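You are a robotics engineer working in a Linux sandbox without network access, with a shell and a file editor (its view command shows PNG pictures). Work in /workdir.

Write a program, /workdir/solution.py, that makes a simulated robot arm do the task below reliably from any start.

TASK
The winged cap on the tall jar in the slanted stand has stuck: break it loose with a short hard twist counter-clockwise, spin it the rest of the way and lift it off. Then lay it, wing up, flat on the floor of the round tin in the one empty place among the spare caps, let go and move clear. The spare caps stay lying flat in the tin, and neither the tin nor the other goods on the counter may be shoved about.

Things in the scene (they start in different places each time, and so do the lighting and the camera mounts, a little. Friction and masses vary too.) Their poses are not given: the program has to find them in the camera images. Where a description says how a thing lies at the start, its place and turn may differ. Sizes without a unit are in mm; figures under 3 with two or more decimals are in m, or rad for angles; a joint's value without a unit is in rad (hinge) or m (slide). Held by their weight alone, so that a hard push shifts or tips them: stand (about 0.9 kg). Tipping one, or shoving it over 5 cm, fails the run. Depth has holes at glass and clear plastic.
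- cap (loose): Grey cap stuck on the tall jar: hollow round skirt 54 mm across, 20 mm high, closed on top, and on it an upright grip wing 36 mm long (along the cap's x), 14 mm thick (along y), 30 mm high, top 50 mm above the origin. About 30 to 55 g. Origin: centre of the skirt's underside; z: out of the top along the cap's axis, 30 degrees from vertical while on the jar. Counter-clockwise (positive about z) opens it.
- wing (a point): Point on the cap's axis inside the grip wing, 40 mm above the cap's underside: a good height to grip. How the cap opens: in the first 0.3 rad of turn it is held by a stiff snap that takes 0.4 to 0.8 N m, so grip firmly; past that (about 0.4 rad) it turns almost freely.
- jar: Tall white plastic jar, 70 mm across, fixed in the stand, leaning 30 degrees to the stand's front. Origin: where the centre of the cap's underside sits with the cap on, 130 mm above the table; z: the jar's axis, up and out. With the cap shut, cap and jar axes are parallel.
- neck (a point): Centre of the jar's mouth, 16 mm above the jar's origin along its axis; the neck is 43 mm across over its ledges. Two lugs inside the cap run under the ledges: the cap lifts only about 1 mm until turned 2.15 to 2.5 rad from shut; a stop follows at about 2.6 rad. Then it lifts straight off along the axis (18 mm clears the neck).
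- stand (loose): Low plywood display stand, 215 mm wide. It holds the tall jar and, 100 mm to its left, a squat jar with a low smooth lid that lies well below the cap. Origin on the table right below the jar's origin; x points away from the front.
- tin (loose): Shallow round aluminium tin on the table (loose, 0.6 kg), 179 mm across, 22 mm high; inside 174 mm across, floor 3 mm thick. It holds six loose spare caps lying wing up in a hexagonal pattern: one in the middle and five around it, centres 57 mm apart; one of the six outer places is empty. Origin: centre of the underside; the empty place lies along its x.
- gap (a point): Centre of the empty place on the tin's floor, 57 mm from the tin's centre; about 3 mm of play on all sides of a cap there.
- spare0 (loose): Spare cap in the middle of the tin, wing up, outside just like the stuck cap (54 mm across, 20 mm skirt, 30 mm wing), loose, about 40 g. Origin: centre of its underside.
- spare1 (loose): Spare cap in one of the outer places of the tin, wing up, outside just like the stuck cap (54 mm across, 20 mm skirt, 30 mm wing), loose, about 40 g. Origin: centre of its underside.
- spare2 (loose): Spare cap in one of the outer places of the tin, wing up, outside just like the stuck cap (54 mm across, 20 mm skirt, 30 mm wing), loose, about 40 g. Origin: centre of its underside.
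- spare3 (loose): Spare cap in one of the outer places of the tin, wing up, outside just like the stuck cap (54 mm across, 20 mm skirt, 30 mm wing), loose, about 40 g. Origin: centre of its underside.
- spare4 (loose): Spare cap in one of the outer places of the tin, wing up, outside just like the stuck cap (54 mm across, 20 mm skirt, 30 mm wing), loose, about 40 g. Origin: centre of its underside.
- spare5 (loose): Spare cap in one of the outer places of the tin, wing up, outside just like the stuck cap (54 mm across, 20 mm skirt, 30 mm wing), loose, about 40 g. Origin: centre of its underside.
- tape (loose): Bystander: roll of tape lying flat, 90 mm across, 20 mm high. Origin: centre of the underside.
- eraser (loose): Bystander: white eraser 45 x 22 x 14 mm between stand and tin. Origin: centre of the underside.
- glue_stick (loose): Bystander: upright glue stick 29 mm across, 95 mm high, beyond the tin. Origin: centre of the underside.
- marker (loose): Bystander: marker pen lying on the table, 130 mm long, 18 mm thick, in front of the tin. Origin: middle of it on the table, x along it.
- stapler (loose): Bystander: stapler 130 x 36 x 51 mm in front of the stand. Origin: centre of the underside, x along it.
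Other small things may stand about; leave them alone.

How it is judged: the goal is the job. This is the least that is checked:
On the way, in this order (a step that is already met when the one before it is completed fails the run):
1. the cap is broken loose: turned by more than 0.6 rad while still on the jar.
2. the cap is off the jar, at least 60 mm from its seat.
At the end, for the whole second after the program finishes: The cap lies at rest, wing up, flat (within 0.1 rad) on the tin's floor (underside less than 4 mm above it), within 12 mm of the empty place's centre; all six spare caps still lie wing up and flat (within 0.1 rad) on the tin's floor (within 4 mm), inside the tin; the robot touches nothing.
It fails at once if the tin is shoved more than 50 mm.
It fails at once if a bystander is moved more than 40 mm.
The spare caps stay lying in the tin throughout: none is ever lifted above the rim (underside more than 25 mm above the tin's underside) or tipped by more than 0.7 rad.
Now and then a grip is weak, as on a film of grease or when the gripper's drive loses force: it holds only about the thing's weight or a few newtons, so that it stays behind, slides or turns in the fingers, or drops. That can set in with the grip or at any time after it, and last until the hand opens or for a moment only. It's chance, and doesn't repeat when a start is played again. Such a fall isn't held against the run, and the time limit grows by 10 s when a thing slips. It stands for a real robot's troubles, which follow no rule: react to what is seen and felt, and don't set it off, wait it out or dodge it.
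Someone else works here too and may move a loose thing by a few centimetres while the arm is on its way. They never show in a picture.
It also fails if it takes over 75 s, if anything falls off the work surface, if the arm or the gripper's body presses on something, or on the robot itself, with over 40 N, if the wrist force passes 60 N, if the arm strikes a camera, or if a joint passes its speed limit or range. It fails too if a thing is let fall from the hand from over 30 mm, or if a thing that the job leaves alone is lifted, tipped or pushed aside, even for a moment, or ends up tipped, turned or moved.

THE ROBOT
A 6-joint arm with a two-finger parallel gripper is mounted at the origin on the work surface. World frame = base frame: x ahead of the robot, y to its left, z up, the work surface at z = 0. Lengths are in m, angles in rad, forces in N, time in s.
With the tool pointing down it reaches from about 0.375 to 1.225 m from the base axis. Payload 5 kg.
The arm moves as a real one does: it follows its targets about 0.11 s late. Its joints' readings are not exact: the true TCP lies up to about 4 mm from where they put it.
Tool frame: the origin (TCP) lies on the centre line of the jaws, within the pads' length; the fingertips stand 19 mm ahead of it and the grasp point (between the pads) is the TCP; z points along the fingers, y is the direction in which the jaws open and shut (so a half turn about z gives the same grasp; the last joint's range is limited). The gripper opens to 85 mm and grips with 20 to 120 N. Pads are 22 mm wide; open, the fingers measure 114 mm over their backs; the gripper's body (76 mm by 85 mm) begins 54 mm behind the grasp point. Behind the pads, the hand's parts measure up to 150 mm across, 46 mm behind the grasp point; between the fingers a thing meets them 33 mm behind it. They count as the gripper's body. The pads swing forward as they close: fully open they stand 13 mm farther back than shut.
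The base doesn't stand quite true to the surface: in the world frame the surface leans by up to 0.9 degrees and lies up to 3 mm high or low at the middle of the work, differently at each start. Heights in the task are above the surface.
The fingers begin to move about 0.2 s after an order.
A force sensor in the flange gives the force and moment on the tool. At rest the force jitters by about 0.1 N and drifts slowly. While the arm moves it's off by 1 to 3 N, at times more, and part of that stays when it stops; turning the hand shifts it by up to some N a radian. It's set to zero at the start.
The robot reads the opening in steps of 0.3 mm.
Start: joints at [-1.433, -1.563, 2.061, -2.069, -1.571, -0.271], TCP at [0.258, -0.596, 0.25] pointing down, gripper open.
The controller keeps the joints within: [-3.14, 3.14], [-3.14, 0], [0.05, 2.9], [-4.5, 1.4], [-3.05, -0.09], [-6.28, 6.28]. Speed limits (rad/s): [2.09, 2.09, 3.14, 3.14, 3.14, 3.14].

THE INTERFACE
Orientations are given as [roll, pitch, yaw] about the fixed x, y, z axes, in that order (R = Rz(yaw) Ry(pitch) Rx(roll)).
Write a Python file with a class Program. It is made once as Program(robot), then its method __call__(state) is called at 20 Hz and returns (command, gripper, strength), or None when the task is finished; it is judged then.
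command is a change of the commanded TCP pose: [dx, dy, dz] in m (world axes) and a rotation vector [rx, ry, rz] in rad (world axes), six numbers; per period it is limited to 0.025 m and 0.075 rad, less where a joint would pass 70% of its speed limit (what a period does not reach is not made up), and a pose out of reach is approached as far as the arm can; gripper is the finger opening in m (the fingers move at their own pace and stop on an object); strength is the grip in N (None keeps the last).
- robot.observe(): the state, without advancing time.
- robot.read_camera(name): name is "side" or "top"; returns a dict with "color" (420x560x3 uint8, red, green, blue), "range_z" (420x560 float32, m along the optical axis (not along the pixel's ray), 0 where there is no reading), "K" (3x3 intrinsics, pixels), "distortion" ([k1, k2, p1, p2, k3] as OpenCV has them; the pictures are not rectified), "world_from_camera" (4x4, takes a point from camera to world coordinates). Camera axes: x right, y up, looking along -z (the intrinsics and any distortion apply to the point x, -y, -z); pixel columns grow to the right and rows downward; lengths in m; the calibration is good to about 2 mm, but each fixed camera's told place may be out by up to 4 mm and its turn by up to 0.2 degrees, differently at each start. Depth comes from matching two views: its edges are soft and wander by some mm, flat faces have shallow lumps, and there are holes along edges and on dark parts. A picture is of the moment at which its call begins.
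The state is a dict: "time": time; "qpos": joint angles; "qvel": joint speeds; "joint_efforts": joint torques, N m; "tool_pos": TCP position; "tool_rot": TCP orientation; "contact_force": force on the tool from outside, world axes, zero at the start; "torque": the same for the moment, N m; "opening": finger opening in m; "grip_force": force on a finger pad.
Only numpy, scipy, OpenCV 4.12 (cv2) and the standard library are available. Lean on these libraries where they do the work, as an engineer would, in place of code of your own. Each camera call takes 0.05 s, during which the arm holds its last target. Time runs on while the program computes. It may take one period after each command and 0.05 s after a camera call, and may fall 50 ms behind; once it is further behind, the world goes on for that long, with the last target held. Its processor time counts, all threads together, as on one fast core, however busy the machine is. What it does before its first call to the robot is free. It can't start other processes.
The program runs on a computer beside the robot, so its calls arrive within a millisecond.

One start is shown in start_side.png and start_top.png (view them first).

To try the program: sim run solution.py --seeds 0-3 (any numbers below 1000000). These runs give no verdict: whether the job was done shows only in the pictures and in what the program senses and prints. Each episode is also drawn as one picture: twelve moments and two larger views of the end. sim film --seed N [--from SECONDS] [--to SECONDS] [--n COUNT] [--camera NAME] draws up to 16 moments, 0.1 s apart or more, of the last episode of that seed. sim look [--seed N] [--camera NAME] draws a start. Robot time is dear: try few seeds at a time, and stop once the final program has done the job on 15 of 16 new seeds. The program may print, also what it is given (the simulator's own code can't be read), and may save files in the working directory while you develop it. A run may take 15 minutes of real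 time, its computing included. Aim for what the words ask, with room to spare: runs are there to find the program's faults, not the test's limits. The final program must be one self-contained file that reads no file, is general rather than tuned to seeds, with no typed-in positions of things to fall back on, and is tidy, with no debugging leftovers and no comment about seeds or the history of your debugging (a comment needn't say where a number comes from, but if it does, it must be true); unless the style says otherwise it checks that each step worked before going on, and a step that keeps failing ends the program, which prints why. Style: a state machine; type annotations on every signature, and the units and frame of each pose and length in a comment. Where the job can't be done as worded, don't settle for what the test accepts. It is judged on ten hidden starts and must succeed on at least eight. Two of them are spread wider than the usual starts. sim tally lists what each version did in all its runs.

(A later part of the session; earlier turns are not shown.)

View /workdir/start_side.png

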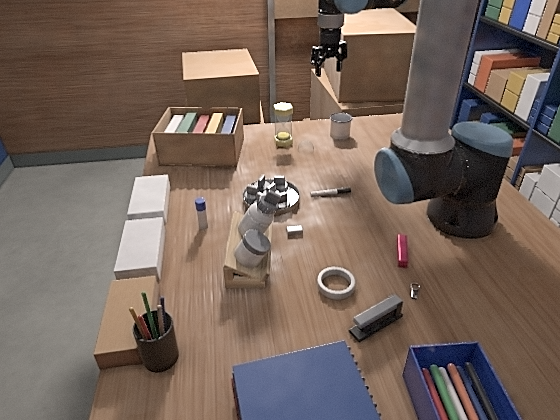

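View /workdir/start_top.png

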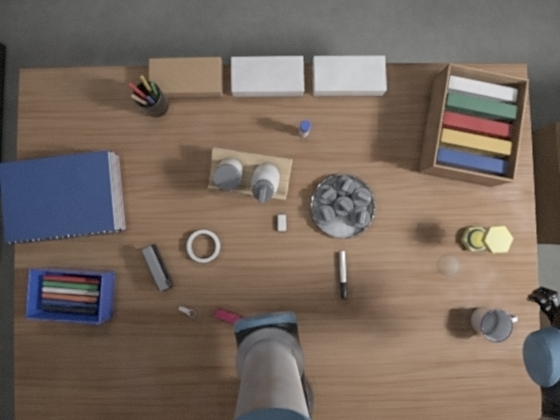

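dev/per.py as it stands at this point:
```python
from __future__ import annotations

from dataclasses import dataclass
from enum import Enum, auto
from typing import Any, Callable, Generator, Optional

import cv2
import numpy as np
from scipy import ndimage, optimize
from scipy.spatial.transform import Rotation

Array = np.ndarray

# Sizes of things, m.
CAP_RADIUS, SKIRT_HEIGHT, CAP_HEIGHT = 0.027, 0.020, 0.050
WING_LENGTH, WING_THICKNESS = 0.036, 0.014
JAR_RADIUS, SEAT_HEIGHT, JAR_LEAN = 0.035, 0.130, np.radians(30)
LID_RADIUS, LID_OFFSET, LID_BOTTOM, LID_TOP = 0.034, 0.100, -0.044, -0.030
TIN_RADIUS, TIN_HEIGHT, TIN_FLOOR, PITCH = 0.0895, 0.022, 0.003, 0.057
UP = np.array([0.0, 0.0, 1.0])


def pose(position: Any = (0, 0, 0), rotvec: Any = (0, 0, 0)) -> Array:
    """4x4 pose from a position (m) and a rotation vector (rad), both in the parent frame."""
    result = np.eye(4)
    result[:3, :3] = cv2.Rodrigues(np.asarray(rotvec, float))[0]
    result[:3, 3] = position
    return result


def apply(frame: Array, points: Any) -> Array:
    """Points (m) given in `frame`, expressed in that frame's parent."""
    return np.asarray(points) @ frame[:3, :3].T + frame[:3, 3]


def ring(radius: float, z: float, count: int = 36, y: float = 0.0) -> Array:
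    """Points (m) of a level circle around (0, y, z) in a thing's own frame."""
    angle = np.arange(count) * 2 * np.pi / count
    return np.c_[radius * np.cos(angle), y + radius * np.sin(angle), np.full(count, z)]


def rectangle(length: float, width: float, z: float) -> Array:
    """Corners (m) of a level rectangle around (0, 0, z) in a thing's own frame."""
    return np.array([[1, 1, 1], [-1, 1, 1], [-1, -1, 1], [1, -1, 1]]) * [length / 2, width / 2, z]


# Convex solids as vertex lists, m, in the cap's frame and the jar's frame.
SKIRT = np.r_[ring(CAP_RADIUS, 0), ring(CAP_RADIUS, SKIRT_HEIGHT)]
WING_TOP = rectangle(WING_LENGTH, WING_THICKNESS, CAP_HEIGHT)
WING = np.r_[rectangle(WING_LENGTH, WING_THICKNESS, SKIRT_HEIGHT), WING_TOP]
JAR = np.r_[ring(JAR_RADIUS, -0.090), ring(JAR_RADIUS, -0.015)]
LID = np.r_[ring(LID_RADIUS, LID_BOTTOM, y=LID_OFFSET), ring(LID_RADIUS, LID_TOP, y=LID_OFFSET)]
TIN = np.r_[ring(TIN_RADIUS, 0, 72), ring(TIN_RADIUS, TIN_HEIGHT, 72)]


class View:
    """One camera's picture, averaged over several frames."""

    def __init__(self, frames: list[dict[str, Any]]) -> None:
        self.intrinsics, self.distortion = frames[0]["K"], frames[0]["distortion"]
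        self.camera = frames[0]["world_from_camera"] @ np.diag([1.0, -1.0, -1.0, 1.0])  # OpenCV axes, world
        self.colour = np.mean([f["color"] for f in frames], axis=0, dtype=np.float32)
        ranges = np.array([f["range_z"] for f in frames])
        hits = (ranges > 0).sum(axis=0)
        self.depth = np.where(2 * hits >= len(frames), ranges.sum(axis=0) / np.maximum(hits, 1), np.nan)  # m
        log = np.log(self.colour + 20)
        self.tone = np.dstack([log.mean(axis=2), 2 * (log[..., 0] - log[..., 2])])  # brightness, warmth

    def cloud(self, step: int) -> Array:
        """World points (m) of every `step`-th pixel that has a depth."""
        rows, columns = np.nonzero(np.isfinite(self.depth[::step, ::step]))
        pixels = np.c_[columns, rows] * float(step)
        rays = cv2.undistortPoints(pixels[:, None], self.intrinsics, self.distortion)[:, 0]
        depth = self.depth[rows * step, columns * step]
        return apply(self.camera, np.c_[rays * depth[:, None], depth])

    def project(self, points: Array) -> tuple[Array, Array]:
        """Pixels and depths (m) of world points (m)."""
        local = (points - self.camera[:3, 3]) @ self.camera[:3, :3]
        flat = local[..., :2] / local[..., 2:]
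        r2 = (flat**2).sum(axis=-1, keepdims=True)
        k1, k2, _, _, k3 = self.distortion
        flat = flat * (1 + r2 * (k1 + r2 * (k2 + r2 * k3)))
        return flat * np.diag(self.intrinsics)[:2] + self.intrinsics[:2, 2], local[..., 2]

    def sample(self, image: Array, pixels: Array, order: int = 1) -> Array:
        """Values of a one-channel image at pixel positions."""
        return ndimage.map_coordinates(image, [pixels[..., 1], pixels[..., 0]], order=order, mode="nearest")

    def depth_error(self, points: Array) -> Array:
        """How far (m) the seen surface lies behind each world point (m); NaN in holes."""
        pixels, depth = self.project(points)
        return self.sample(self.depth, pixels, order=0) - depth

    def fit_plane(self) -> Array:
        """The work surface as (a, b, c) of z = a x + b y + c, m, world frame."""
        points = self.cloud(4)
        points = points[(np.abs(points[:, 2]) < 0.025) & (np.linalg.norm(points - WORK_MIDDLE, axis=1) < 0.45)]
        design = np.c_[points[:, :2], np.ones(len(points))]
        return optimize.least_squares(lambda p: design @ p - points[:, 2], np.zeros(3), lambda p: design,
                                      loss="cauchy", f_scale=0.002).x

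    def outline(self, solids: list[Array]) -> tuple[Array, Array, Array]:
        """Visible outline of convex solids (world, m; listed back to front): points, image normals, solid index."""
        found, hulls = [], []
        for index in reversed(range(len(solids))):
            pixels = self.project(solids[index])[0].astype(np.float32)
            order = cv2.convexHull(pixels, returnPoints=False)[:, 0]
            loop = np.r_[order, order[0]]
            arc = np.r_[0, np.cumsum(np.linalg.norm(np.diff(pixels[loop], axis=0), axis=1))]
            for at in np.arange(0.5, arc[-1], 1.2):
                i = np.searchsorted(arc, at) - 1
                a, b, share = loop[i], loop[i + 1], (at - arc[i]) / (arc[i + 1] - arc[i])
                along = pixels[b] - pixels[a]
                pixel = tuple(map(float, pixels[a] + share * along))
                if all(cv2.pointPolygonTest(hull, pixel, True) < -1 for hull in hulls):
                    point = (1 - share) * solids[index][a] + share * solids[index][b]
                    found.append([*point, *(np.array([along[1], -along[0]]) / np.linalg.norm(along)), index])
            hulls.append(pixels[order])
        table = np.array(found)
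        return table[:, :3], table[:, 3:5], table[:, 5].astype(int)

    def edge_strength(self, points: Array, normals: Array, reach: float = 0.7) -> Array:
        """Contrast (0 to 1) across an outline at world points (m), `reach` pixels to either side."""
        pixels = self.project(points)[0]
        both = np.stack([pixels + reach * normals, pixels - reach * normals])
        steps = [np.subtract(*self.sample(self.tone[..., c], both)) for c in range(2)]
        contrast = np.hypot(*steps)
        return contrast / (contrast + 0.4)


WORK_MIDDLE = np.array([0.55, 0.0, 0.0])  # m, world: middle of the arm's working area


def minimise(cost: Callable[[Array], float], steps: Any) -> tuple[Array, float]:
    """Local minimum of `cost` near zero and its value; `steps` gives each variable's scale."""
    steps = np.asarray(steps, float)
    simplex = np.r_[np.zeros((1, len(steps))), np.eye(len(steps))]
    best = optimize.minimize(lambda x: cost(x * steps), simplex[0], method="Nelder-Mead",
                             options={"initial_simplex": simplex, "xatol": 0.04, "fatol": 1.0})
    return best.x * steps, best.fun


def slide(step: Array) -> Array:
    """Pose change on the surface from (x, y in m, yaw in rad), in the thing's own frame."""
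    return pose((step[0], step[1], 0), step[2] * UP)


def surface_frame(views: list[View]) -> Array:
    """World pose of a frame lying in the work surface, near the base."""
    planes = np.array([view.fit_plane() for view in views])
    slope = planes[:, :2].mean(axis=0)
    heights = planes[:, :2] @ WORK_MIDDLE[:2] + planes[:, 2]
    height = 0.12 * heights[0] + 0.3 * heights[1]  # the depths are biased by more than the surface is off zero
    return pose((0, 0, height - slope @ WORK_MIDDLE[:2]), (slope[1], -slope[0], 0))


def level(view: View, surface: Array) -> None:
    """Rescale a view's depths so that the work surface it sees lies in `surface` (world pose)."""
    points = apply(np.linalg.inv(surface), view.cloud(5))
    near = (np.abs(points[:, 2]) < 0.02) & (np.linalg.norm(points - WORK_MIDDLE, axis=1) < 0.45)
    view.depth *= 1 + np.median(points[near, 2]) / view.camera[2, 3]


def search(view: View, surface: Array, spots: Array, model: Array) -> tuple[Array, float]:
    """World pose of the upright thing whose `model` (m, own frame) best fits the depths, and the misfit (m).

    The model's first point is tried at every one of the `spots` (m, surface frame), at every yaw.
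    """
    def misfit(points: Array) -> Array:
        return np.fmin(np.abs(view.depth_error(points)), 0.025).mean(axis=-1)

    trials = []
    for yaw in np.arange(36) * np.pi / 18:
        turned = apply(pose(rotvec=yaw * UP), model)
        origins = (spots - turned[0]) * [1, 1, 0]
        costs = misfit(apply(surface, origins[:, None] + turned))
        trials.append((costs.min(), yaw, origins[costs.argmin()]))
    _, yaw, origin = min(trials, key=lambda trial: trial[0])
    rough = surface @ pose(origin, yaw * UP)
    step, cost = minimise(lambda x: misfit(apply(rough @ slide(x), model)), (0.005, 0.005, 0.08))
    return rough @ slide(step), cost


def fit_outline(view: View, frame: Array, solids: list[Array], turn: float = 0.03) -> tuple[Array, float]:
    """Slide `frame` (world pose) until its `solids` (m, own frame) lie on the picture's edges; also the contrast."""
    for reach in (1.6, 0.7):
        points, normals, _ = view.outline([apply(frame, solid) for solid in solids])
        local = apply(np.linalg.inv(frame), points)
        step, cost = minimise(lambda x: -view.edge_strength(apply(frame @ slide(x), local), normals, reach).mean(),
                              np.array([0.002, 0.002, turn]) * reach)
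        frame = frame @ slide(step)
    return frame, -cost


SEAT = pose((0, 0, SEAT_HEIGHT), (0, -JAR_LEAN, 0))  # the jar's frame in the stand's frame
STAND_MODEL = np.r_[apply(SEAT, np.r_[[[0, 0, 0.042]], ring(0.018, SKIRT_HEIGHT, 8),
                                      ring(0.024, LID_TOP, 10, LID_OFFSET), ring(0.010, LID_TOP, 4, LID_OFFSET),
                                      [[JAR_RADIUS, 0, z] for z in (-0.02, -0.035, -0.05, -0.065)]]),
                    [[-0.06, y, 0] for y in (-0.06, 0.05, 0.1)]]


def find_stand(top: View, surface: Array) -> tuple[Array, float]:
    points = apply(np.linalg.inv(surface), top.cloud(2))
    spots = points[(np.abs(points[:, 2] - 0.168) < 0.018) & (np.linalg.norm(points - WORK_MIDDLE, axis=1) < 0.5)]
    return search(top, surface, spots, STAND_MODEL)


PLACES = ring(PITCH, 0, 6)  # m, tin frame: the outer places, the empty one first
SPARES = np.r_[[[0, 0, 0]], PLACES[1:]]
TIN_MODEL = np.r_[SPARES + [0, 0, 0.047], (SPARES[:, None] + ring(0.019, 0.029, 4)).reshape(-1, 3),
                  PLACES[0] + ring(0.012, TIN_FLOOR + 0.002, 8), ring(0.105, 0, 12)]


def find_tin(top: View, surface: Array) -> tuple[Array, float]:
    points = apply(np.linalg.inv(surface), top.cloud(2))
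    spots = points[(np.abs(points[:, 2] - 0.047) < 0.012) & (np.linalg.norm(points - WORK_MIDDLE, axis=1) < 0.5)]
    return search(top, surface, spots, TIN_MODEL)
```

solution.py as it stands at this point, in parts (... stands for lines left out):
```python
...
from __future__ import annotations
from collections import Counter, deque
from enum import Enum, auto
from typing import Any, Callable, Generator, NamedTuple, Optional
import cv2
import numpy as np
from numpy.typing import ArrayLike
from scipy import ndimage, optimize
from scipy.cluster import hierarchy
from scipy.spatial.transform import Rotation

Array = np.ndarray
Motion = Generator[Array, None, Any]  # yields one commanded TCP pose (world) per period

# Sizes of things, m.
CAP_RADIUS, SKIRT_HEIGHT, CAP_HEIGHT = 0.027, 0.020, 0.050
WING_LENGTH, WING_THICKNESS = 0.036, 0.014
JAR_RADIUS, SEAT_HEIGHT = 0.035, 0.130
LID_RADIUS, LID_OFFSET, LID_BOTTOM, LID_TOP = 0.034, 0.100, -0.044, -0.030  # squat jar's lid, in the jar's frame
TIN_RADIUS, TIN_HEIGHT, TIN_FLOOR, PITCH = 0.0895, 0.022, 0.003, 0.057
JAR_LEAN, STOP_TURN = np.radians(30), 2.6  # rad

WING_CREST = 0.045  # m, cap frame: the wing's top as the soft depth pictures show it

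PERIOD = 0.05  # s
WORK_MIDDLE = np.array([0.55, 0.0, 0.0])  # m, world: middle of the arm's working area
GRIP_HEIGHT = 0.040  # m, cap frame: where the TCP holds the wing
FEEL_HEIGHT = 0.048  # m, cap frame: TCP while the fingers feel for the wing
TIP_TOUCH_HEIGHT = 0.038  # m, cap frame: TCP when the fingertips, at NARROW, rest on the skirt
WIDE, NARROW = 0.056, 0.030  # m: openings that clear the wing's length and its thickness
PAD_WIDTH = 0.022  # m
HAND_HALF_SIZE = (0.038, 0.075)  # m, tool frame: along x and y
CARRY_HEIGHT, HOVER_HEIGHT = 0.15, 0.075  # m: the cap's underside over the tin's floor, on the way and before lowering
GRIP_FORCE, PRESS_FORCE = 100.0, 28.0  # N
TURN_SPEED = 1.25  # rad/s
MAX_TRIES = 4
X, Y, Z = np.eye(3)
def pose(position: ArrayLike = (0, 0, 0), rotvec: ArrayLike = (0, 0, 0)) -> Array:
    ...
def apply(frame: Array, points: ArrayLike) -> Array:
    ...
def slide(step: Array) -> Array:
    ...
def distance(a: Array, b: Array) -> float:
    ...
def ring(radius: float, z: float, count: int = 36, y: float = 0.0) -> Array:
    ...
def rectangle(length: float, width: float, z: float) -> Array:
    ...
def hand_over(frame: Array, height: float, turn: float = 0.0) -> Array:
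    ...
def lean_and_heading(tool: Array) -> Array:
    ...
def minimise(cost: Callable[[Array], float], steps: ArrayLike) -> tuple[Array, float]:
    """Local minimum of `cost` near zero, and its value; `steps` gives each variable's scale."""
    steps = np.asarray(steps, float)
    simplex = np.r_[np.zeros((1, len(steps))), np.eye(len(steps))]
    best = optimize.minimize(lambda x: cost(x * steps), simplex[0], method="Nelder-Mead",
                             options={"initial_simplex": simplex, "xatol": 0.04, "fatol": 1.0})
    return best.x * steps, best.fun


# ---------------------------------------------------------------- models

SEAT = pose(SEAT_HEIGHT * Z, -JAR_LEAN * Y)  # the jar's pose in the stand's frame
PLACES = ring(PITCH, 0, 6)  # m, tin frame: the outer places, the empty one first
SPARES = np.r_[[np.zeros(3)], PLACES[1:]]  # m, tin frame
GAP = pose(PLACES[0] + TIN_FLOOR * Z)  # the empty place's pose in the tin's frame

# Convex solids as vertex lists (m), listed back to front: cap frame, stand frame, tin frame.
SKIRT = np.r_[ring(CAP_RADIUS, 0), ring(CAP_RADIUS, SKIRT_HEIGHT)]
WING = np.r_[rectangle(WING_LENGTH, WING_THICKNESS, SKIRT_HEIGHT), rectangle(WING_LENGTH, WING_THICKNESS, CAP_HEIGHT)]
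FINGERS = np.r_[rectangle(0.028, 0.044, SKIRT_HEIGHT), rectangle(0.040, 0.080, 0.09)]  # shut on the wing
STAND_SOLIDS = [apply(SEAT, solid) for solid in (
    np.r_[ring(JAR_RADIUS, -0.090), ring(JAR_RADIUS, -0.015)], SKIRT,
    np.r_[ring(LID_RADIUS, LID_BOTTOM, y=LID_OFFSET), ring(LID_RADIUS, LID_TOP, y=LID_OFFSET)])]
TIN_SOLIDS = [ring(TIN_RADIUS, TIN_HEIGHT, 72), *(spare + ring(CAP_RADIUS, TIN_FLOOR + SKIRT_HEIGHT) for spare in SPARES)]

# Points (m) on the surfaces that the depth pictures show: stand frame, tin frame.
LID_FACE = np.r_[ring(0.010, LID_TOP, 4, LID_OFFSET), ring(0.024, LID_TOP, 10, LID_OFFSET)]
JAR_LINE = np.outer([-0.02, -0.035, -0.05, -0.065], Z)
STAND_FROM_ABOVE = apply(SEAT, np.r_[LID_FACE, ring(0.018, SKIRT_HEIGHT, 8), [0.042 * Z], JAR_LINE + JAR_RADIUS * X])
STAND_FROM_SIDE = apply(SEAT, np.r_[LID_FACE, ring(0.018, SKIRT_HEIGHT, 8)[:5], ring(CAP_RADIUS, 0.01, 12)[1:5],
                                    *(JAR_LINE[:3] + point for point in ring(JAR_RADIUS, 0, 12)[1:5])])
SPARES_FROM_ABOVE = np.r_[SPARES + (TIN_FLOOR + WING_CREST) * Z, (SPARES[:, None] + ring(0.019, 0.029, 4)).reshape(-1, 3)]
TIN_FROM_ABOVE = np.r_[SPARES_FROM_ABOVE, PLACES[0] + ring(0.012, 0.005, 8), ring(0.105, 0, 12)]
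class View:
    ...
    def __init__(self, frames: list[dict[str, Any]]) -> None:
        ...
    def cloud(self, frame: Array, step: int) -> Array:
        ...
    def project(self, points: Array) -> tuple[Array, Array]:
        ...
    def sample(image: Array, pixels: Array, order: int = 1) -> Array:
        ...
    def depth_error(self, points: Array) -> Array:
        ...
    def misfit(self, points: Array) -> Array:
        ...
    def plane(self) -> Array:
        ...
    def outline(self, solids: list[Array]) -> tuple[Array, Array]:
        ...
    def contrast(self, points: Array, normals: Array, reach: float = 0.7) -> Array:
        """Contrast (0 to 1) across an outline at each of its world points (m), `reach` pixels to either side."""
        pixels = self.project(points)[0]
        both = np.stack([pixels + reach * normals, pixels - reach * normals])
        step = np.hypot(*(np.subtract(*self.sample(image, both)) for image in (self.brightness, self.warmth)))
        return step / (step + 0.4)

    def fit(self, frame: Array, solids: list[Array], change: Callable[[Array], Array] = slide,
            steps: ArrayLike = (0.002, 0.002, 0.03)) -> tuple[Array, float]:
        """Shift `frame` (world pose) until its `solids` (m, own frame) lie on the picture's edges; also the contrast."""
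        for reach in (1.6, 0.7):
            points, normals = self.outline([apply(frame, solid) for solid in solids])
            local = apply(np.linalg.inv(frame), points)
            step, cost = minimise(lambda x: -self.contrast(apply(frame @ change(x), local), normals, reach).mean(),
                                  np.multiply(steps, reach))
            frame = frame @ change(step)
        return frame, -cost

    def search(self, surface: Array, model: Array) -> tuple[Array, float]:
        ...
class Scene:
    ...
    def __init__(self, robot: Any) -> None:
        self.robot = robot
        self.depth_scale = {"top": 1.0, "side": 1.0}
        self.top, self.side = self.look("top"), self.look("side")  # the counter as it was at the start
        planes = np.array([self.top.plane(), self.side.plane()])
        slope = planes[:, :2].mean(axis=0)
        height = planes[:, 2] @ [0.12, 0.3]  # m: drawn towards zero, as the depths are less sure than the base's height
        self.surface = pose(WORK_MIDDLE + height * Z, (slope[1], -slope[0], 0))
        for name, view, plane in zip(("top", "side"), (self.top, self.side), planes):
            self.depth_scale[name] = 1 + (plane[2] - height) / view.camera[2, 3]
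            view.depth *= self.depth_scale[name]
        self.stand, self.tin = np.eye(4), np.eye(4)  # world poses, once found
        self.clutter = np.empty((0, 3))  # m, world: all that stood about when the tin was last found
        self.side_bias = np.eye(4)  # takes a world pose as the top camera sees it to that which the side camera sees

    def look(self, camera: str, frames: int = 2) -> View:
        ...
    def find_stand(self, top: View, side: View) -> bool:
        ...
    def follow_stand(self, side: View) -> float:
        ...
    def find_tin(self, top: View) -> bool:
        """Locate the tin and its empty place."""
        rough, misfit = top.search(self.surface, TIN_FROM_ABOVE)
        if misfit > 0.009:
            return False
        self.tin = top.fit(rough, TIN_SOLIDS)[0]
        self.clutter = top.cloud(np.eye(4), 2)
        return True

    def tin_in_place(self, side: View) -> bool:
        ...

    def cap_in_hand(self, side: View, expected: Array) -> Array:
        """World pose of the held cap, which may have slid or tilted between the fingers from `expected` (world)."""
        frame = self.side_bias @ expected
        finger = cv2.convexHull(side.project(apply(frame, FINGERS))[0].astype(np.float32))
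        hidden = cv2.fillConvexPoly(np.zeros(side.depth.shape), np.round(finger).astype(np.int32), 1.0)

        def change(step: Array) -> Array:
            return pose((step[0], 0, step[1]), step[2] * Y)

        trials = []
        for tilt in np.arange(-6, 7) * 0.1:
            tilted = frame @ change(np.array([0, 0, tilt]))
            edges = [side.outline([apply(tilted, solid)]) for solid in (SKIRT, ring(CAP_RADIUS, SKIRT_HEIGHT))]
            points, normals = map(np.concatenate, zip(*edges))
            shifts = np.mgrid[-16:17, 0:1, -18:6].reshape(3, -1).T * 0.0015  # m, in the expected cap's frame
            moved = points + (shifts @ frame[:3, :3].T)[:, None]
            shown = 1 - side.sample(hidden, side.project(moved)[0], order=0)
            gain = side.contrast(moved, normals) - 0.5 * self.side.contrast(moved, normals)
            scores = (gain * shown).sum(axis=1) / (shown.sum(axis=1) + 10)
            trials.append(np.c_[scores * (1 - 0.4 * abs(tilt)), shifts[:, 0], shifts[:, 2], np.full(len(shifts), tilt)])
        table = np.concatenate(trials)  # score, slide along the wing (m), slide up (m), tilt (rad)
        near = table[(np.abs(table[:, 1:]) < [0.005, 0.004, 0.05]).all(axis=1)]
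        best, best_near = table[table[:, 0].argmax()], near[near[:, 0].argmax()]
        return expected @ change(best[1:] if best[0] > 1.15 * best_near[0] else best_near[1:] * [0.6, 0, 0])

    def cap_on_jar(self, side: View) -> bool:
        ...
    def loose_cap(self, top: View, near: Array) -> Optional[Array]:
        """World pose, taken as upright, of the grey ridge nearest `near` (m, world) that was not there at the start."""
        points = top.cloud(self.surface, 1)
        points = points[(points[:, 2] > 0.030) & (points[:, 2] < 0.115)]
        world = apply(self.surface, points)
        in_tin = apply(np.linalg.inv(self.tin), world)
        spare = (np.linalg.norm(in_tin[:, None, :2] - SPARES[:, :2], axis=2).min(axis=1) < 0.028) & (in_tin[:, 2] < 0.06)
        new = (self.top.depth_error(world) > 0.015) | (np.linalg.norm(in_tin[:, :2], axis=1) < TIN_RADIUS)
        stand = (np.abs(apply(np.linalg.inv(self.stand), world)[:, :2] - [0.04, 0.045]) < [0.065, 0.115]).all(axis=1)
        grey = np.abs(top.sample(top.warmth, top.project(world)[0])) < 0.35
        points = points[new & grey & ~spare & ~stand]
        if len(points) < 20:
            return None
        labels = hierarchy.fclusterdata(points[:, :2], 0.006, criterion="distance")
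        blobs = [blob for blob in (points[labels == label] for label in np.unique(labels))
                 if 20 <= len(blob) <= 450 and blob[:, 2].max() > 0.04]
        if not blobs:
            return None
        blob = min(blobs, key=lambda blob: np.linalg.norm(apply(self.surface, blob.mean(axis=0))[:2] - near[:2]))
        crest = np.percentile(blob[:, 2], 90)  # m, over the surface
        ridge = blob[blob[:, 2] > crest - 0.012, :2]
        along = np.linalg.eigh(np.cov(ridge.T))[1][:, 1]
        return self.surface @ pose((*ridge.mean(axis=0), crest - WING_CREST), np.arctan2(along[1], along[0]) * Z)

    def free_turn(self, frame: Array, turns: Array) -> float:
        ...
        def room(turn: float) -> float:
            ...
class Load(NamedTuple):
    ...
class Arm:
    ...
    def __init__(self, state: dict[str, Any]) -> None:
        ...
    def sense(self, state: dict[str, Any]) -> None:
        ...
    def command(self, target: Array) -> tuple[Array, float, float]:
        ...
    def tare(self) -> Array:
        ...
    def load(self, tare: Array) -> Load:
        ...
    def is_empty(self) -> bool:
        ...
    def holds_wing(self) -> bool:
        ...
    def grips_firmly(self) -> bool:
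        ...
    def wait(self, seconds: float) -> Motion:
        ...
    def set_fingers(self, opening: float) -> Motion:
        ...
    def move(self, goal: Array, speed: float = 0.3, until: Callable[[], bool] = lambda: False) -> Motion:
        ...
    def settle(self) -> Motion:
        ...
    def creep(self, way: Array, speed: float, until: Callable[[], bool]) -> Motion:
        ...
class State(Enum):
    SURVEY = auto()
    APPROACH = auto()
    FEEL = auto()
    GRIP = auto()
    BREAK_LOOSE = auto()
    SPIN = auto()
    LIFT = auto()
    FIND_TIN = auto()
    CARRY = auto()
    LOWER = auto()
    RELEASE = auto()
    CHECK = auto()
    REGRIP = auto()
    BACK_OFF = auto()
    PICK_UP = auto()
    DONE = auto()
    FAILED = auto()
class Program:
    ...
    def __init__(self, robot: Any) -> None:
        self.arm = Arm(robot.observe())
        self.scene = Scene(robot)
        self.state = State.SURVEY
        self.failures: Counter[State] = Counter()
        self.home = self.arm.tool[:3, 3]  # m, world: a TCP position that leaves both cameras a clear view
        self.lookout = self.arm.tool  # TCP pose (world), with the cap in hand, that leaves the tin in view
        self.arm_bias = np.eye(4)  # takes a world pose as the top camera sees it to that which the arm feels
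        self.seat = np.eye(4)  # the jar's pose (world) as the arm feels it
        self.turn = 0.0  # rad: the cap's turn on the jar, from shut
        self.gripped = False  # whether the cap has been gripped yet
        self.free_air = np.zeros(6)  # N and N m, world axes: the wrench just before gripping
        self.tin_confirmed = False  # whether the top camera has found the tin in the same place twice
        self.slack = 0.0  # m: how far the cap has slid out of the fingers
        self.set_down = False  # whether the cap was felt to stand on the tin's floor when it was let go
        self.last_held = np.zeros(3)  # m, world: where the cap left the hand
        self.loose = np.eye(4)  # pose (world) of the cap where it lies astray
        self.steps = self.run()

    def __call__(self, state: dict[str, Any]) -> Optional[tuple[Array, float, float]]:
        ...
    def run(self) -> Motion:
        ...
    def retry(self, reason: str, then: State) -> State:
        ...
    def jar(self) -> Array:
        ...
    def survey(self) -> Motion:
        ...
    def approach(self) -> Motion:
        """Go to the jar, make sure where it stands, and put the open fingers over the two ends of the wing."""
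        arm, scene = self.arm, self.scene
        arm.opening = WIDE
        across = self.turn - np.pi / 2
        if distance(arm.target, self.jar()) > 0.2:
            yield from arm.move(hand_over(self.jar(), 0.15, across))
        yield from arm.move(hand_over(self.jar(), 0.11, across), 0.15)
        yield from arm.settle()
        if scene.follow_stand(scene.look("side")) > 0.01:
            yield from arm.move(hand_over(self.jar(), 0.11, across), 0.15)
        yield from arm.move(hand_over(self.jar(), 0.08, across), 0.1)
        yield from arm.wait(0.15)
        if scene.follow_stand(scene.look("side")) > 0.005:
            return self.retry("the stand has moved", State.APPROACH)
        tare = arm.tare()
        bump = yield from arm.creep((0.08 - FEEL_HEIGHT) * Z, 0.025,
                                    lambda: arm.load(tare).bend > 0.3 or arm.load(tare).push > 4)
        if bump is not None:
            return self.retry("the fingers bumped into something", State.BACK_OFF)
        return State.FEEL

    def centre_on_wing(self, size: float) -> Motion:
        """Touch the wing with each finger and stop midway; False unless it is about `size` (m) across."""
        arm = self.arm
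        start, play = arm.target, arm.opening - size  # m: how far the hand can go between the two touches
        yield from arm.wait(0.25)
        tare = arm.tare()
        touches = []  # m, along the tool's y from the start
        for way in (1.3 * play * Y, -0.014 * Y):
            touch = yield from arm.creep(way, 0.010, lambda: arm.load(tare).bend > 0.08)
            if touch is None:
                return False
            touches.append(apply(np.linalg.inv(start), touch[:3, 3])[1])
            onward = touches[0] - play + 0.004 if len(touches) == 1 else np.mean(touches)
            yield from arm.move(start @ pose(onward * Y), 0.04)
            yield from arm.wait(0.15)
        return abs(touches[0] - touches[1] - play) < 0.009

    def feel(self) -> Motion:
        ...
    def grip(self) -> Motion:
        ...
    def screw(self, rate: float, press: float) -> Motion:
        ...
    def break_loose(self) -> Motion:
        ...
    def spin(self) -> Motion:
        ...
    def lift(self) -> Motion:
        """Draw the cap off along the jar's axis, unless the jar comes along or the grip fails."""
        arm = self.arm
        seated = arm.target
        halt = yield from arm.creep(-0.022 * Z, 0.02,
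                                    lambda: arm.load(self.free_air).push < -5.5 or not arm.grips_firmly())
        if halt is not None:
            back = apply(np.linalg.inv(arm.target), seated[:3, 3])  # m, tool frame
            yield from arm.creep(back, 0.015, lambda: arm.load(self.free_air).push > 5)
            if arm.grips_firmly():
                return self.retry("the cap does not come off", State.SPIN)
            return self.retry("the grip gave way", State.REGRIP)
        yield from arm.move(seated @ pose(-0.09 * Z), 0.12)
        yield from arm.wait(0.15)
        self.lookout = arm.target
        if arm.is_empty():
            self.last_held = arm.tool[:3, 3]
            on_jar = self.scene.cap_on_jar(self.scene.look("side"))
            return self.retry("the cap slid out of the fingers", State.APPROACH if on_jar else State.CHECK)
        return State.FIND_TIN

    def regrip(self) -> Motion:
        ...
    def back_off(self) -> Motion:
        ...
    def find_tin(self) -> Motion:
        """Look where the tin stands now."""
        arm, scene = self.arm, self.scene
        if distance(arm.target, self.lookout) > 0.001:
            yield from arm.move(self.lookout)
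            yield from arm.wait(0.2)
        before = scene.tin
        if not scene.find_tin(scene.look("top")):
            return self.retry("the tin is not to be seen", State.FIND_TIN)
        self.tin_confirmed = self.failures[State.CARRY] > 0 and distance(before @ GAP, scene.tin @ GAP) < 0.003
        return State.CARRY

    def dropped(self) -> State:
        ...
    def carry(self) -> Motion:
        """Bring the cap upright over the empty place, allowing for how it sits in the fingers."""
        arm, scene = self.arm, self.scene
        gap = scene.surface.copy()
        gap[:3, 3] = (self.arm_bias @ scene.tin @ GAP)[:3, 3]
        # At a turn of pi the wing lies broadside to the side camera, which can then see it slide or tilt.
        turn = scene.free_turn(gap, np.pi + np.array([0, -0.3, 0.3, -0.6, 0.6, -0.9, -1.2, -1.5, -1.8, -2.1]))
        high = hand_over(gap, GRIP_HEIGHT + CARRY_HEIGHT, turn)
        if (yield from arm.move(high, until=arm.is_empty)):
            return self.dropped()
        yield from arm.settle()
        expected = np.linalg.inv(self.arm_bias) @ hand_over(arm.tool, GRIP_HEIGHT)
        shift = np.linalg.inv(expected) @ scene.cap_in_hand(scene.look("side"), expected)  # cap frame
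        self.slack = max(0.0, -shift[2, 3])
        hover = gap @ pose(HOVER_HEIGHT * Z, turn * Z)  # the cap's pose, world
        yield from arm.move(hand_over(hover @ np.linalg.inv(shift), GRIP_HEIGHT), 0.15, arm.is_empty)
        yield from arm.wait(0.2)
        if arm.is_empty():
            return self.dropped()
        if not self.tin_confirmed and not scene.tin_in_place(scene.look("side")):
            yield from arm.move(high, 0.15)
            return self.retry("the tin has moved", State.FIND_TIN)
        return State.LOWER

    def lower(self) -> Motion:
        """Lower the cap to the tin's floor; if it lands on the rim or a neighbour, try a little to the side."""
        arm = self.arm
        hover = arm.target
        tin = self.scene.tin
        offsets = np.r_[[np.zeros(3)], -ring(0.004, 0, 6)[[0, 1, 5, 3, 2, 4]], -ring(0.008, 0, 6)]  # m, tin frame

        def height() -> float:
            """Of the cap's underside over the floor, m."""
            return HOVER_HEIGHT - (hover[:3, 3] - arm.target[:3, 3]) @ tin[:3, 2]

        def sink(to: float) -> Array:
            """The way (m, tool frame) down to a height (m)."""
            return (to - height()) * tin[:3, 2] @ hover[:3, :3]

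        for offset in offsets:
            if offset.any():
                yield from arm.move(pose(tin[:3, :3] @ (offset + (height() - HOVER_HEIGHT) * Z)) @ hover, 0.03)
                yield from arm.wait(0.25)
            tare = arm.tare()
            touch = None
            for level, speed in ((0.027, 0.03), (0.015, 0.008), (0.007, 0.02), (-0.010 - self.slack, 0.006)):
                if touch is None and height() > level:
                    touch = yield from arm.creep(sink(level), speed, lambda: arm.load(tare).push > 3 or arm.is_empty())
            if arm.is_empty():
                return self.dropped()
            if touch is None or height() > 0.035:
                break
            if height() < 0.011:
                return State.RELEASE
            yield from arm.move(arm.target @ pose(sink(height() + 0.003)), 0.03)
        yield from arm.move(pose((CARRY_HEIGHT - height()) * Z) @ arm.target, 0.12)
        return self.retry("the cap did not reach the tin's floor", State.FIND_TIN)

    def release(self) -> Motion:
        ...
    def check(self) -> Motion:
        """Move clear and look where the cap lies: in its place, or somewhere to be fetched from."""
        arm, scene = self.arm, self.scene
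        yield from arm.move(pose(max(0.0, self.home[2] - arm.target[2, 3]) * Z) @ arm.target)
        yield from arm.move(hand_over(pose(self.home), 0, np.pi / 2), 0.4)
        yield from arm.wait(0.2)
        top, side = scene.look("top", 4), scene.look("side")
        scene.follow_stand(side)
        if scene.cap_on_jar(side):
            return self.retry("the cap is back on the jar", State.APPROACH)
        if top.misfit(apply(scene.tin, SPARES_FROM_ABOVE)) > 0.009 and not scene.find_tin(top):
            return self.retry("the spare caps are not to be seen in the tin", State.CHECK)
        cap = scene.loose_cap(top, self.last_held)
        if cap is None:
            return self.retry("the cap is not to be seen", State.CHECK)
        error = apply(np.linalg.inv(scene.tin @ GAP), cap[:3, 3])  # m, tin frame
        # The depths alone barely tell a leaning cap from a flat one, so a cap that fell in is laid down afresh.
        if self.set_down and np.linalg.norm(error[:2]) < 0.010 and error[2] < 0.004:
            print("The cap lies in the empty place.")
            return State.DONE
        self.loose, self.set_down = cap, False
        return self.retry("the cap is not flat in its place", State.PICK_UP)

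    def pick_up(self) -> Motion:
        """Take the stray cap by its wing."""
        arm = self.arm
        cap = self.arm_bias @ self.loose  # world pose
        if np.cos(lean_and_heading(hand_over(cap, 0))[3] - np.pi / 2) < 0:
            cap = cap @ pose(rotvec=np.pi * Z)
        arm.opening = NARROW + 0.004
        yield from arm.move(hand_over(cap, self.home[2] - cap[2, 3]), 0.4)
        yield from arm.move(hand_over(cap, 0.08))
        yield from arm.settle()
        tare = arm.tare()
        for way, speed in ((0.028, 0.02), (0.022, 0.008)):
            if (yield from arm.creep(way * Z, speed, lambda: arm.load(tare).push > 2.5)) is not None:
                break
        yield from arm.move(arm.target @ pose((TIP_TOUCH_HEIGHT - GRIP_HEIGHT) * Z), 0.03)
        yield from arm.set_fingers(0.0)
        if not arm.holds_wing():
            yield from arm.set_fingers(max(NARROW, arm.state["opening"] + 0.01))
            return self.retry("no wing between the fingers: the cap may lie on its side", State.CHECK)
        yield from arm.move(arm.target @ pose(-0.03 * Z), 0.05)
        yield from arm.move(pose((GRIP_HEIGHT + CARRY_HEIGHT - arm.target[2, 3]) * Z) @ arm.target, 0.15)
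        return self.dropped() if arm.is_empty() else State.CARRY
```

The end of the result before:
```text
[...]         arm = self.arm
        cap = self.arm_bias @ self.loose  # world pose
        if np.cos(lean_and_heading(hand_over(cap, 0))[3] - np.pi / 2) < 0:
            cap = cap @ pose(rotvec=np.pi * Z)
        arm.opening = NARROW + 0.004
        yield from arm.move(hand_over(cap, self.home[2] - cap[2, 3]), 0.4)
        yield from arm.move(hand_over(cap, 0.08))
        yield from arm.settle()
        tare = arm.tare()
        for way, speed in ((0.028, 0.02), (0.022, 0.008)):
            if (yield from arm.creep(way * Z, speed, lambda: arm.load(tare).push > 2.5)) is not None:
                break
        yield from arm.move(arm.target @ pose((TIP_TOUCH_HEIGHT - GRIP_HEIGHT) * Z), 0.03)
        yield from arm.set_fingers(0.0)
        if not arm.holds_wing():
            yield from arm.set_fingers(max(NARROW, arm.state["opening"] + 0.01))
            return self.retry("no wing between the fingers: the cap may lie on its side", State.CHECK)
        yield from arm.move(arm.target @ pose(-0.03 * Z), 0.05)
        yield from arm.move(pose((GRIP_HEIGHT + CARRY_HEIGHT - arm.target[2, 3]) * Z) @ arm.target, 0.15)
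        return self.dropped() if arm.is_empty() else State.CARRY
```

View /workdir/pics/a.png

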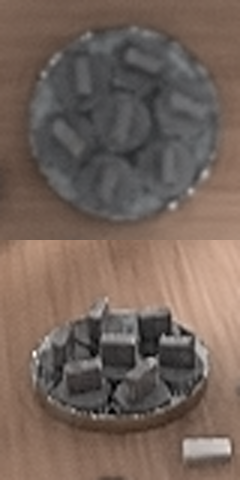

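```bash
cd /workdir; python3 - <<'E'
s=open('solution.py').read()
def rep(a,b):
    global s
    assert s.count(a)==1,(a,s.count(a)); s=s.replace(a,b)
rep("CAP_RADIUS, SKIRT_HEIGHT, CAP_HEIGHT = 0.027, 0.020, 0.050","CAP_RADIUS, SKIRT_HEIGHT = 0.027, 0.020")
rep("WING = np.r_[rectangle(WING_LENGTH, WING_THICKNESS, SKIRT_HEIGHT), rectangle(WING_LENGTH, WING_THICKNESS, CAP_HEIGHT)]\n","")
rep("# rad\n\nWING_CREST","# rad\nWING_CREST")
rep("# Convex solids as vertex lists (m), listed back to front: cap frame, stand frame, tin frame.","# Convex solids as vertex lists, m: the first two in the cap's frame, then, back to front, in the stand's and the tin's.")
rep("# Points (m) on the surfaces that the depth pictures show: stand frame, tin frame.","# Points on the surfaces that the depth pictures show, m: two each in the jar's, the stand's and the tin's frame.")
rep('''    def fit(self, frame: Array, solids: list[Array], change: Callable[[Array], Array] = slide,
            steps: ArrayLike = (0.002, 0.002, 0.03)) -> tuple[Array, float]:
        """Shift''','''    def fit(self, frame: Array, solids: list[Array]) -> tuple[Array, float]:
        """Slide''')
rep('''frame @ change(x), local), normals, reach).mean(),
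                                  np.multiply(steps, reach))
            frame = frame @ change(step)''','''frame @ slide(x), local), normals, reach).mean(),
                                  np.multiply((0.002, 0.002, 0.03), reach))
            frame = frame @ slide(step)''')
rep('''        """Locate the tin and its empty place."""
        rough, misfit = top.search(self.surface, TIN_FROM_ABOVE)
        if misfit > 0.009:
''','''        """Locate the tin and its empty place; False if it is not to be seen, or only in part."""
        rough, misfit = top.search(self.surface, TIN_FROM_ABOVE)
        hidden = (top.depth_error(apply(rough, TIN_SOLIDS[0])) < -0.1).mean()  # share of the rim
        if misfit > 0.009 or hidden > 0.1:
''')
rep('''            return self.retry("the tin is not to be seen", State.FIND_TIN)''','''            self.lookout = self.home
            return self.retry("the tin is not to be seen", State.FIND_TIN)''')
rep('''        if distance(arm.target, self.lookout) > 0.001:
            yield from arm.move(self.lookout)
''','''        if distance(arm.target, self.lookout) > 0.001:
            yield from arm.move(self.lookout, until=arm.is_empty)
            if arm.is_empty():
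                return self.dropped()
''')
rep('''        self.home = self.arm.tool[:3, 3]  # m, world: a TCP position that leaves both cameras a clear view
        self.lookout = self.arm.tool  #''','''        self.home = hand_over(pose(self.arm.tool[:3, 3]), 0, np.pi / 2)  # TCP pose (world) clear of both cameras' views
        self.lookout = self.home  #''')
rep("max(0.0, self.home[2] - ","max(0.0, self.home[2, 3] - ")
rep("hand_over(pose(self.home), 0, np.pi / 2), 0.4","self.home, 0.4")
rep("self.home[2] - cap[2, 3]","self.home[2, 3] - cap[2, 3]")
rep('''        def change(step: Array) -> Array:
''','''        def change(step: Array) -> Array:
            """Pose change in the cap's frame from (slide along the wing in m, slide up in m, tilt in rad)."""
''')
rep("table = np.concatenate(trials)  # score, slide along the wing (m), slide up (m), tilt (rad)","table = np.concatenate(trials)  # rows of a score and its step")
rep("        return expected @ change(best[1:] if","        # Only a clearly better fit counts as a slip; otherwise the picture merely trims the pose along the wing.\n        return expected @ change(best[1:] if")
rep("        across = self.turn - np.pi / 2\n","        across = self.turn - np.pi / 2  # rad, about the jar's axis; the heights below are m along it\n")
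rep("        seated = arm.target\n","        seated = arm.target  # TCP pose, world\n")
rep("        hover = arm.target\n        tin = self.scene.tin\n","        hover, tin = arm.target, self.scene.tin  # world poses of the TCP and the tin\n")
rep("        gap = scene.surface.copy()\n","        gap = scene.surface.copy()  # the empty place's pose (world), with the surface's axes\n")
rep("GRIP_HEIGHT + CARRY_HEIGHT, turn)\n","GRIP_HEIGHT + CARRY_HEIGHT, turn)  # TCP pose, world\n")
rep("hand_over(arm.tool, GRIP_HEIGHT)\n","hand_over(arm.tool, GRIP_HEIGHT)  # the cap's pose, world\n")
rep("        before = scene.tin\n","        before = scene.tin  # world pose\n")
rep("            touch = None\n            for level, speed in ((0.027, 0.03), (0.015, 0.008), (0.007, 0.02), (-0.010 - self.slack, 0.006)):\n","            touch = None\n            # Heights over the floor (m) and speeds (m/s): slowly past the rim, and slowly on to the floor.\n            for level, speed in ((0.027, 0.03), (0.015, 0.008), (0.007, 0.02), (-0.010 - self.slack, 0.006)):\n")
rep("in ((0.028, 0.02), (0.022, 0.008)):","in ((0.028, 0.02), (0.022, 0.008)):  # m along the tool's z, m/s")
rep("(1.3 * play * Y, -0.014 * Y):","(1.3 * play * Y, -0.014 * Y):  # m, tool frame")
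rep("        points = top.cloud(self.surface, 1)\n","        points = top.cloud(self.surface, 1)  # m, surface frame\n")
rep("slope[1], -slope[0], 0))\n","slope[1], -slope[0], 0))  # world pose\n")
open('solution.py','w').write(s)
E
sed -n '/^class Scene/,/^class Load/p' solution.py; awk 'length>125' solution.py; sim run solution.py --seeds 100-107
```

```text
class Scene:
    """What the cameras tell of the counter. All poses are in the world frame as the top camera sees it."""

    def __init__(self, robot: Any) -> None:
        self.robot = robot
        self.depth_scale = {"top": 1.0, "side": 1.0}
        self.top, self.side = self.look("top"), self.look("side")  # the counter as it was at the start
        planes = np.array([self.top.plane(), self.side.plane()])
        slope = planes[:, :2].mean(axis=0)
        height = planes[:, 2] @ [0.12, 0.3]  # m: drawn towards zero, as the depths are less sure than the base's height
        self.surface = pose(WORK_MIDDLE + height * Z, (slope[1], -slope[0], 0))  # world pose
        for name, view, plane in zip(("top", "side"), (self.top, self.side), planes):
            self.depth_scale[name] = 1 + (plane[2] - height) / view.camera[2, 3]
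            view.depth *= self.depth_scale[name]
        self.stand, self.tin = np.eye(4), np.eye(4)  # world poses, once found
        self.clutter = np.empty((0, 3))  # m, world: all that stood about when the tin was last found
        self.side_bias = np.eye(4)  # takes a world pose as the top camera sees it to that which the side camera sees

    def look(self, camera: str, frames: int = 2) -> View:
        """A fresh picture, its depths freed of their bias."""
        view = View([self.robot.read_camera(camera) for _ in range(frames)])
        view.depth *= self.depth_scale[camera]
        return view

    def find_stand(self, top: View, side: View) -> bool:
        """Locate the stand, with the cap on its jar, in two pictures that the arm leaves clear."""
        rough, misfit = top.search(self.surface, STAND_FROM_ABOVE)
        if misfit > 0.008:
            return False
        above = top.fit(rough, STAND_SOLIDS)[0]
        beside = side.fit(above, STAND_SOLIDS)[0]
        self.side_bias = pose(beside[:3, 3] - above[:3, 3])
        self.stand = above @ pose(rotvec=Rotation.from_matrix(above[:3, :3].T @ beside[:3, :3]).as_rotvec() / 2)
        return True

    def follow_stand(self, side: View) -> float:
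        """Update the stand's pose if the side camera shows that it has moved; returns how far (m)."""
        expected = self.side_bias @ self.stand
        found, misfit = side.search(self.surface, STAND_FROM_SIDE)
        guesses = [expected, found] if misfit < 0.010 and distance(found, expected) < 0.12 else [expected]
        seen = max((side.fit(guess, STAND_SOLIDS) for guess in guesses), key=lambda fit: fit[1])[0]
        moved = max(distance(seen, expected), distance(seen @ pose(LID_OFFSET * Y), expected @ pose(LID_OFFSET * Y)))
        if moved > 0.0025:
            self.stand = np.linalg.inv(self.side_bias) @ seen
        return moved

    def find_tin(self, top: View) -> bool:
        """Locate the tin and its empty place; False if it is not to be seen, or only in part."""
        rough, misfit = top.search(self.surface, TIN_FROM_ABOVE)
        hidden = (top.depth_error(apply(rough, TIN_SOLIDS[0])) < -0.1).mean()  # share of the rim
        if misfit > 0.009 or hidden > 0.1:
            return False
        self.tin = top.fit(rough, TIN_SOLIDS)[0]
        self.clutter = top.cloud(np.eye(4), 2)
        return True

    def tin_in_place(self, side: View) -> bool:
        """Whether the side camera still shows the tin where it was found."""
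        expected = self.side_bias @ self.tin
        points, normals = side.outline([apply(expected, solid) for solid in TIN_SOLIDS])
        shifts = np.mgrid[-16:17, -16:17, 0:1].reshape(3, -1).T * 0.003  # m, world
        best = shifts[side.contrast(points + shifts[:, None], normals, 1.0).mean(axis=1).argmax()]
        return bool(np.linalg.norm(best) < 0.007)

    def cap_in_hand(self, side: View, expected: Array) -> Array:
        """World pose of the held cap, which may have slid or tilted between the fingers from `expected` (world)."""
        frame = self.side_bias @ expected
        finger = cv2.convexHull(side.project(apply(frame, FINGERS))[0].astype(np.float32))
        hidden = cv2.fillConvexPoly(np.zeros(side.depth.shape), np.round(finger).astype(np.int32), 1.0)

        def change(step: Array) -> Array:
            """Pose change in the cap's frame from (slide along the wing in m, slide up in m, tilt in rad)."""
            return pose((step[0], 0, step[1]), step[2] * Y)

        trials = []
        for tilt in np.arange(-6, 7) * 0.1:
            tilted = frame @ change(np.array([0, 0, tilt]))
            edges = [side.outline([apply(tilted, solid)]) for solid in (SKIRT, ring(CAP_RADIUS, SKIRT_HEIGHT))]
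            points, normals = map(np.concatenate, zip(*edges))
            shifts = np.mgrid[-16:17, 0:1, -18:6].reshape(3, -1).T * 0.0015  # m, in the expected cap's frame
            moved = points + (shifts @ frame[:3, :3].T)[:, None]
            shown = 1 - side.sample(hidden, side.project(moved)[0], order=0)
            gain = side.contrast(moved, normals) - 0.5 * self.side.contrast(moved, normals)
            scores = (gain * shown).sum(axis=1) / (shown.sum(axis=1) + 10)
            trials.append(np.c_[scores * (1 - 0.4 * abs(tilt)), shifts[:, 0], shifts[:, 2], np.full(len(shifts), tilt)])
        table = np.concatenate(trials)  # rows of a score and its step
        near = table[(np.abs(table[:, 1:]) < [0.005, 0.004, 0.05]).all(axis=1)]
        best, best_near = table[table[:, 0].argmax()], near[near[:, 0].argmax()]
        # Only a clearly better fit counts as a slip; otherwise the picture merely trims the pose along the wing.
        return expected @ change(best[1:] if best[0] > 1.15 * best_near[0] else best_near[1:] * [0.6, 0, 0])

    def cap_on_jar(self, side: View) -> bool:
        """Whether there is a wing over the jar's mouth."""
        wing = apply(self.side_bias @ self.stand @ SEAT, np.r_[ring(0.004, 0.028, 6), ring(0.004, 0.034, 6)])
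        return bool((np.abs(side.depth_error(wing)) < 0.035).mean() > 0.4)

    def loose_cap(self, top: View, near: Array) -> Optional[Array]:
        """World pose, taken as upright, of the grey ridge nearest `near` (m, world) that was not there at the start."""
        points = top.cloud(self.surface, 1)  # m, surface frame
        points = points[(points[:, 2] > 0.030) & (points[:, 2] < 0.115)]
        world = apply(self.surface, points)
        in_tin = apply(np.linalg.inv(self.tin), world)
        spare = (np.linalg.norm(in_tin[:, None, :2] - SPARES[:, :2], axis=2).min(axis=1) < 0.028) & (in_tin[:, 2] < 0.06)
        new = (self.top.depth_error(world) > 0.015) | (np.linalg.norm(in_tin[:, :2], axis=1) < TIN_RADIUS)
        stand = (np.abs(apply(np.linalg.inv(self.stand), world)[:, :2] - [0.04, 0.045]) < [0.065, 0.115]).all(axis=1)
        grey = np.abs(top.sample(top.warmth, top.project(world)[0])) < 0.35
        points = points[new & grey & ~spare & ~stand]
        if len(points) < 20:
            return None
        labels = hierarchy.fclusterdata(points[:, :2], 0.006, criterion="distance")
        blobs = [blob for blob in (points[labels == label] for label in np.unique(labels))
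                 if 20 <= len(blob) <= 450 and blob[:, 2].max() > 0.04]
        if not blobs:
            return None
        blob = min(blobs, key=lambda blob: np.linalg.norm(apply(self.surface, blob.mean(axis=0))[:2] - near[:2]))
        crest = np.percentile(blob[:, 2], 90)  # m, over the surface
        ridge = blob[blob[:, 2] > crest - 0.012, :2]
        along = np.linalg.eigh(np.cov(ridge.T))[1][:, 1]
        return self.surface @ pose((*ridge.mean(axis=0), crest - WING_CREST), np.arctan2(along[1], along[0]) * Z)

    def free_turn(self, frame: Array, turns: Array) -> float:
        """The first of the hand's `turns` (rad) over `frame` (world pose) that keeps its knuckles off tall things."""
        points = apply(np.linalg.inv(frame), self.clutter)
        tall = points[(points[:, 2] > 0.07) & (points[:, 2] < 0.2)]  # m, in `frame`

        def room(turn: float) -> float:
            """Clearance around the hand, m; any more than 30 mm counts the same."""
            local = np.abs(apply(pose(rotvec=-turn * Z), tall)[:, :2])
            return np.linalg.norm(np.maximum(local - HAND_HALF_SIZE, 0), axis=1).min(initial=0.03)

        return float(max(turns, key=room))


# ---------------------------------------------------------------- moving

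class Load(NamedTuple):
seed 100: ran (37.79 s, 1.04 s of it while the program computed)
  peaks (forces smoothed over 0.04 s; joint_speed as a share of its limit): {'wrist_N': 25.94, 'joint_speed': 0.41}
  printed:
    The cap lies in the empty place.
seed 101: ran (37.34 s, 1.04 s of it while the program computed)
  peaks (forces smoothed over 0.04 s; joint_speed as a share of its limit): {'wrist_N': 28.04, 'joint_speed': 0.41}
  printed:
    The cap lies in the empty place.
seed 102: ran (39.08 s, 1.07 s of it while the program computed)
  peaks (forces smoothed over 0.04 s; joint_speed as a share of its limit): {'wrist_N': 27.56, 'joint_speed': 0.41}
  printed:
    The cap lies in the empty place.
seed 103: ran (27.89 s, 0.39 s of it while the program computed)
  peaks (forces smoothed over 0.04 s; joint_speed as a share of its limit): {'wrist_N': 30.6, 'joint_speed': 0.41}
  printed:
    23.0 s, LIFT: the cap does not come off -> SPIN
    24.2 s, LIFT: the cap does not come off -> SPIN
    25.4 s, LIFT: the cap does not come off -> SPIN
    26.6 s, LIFT: the cap does not come off -> FAILED
seed 104: ran (40.04 s, 1.04 s of it while the program computed)
  peaks (forces smoothed over 0.04 s; joint_speed as a share of its limit): {'wrist_N': 26.82, 'joint_speed': 0.41}
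  printed:
    18.4 s, BREAK_LOOSE: the grip gave way -> REGRIP
    The cap lies in the empty place.
seed 105: ran (38.19 s, 0.99 s of it while the program computed)
  peaks (forces smoothed over 0.04 s; joint_speed as a share of its limit): {'wrist_N': 27.48, 'joint_speed': 0.41}
  printed:
    The cap lies in the empty place.
seed 106: ran (37.54 s, 1.04 s of it while the program computed)
  peaks (forces smoothed over 0.04 s; joint_speed as a share of its limit): {'wrist_N': 27.77, 'joint_speed': 0.41}
  printed:
    The cap lies in the empty place.
seed 107: ran (36.7 s, 1.05 s of it while the program computed)
  peaks (forces smoothed over 0.04 s; joint_speed as a share of its limit): {'wrist_N': 32.65, 'joint_speed': 0.41}
  printed:
    The cap lies in the empty place.
seed 100 drawn, picture: /workdir/pics/film_35_100.png
seed 101 drawn, picture: /workdir/pics/film_35_101.png
seed 102 drawn, picture: /workdir/pics/film_35_102.png
seed 103 drawn, picture: /workdir/pics/film_35_103.png
seed 104 drawn, picture: /workdir/pics/film_35_104.png
seed 105 drawn, picture: /workdir/pics/film_35_105.png
seed 106 drawn, picture: /workdir/pics/film_35_106.png
seed 107 drawn, picture: /workdir/pics/film_35_107.png
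8 run
```

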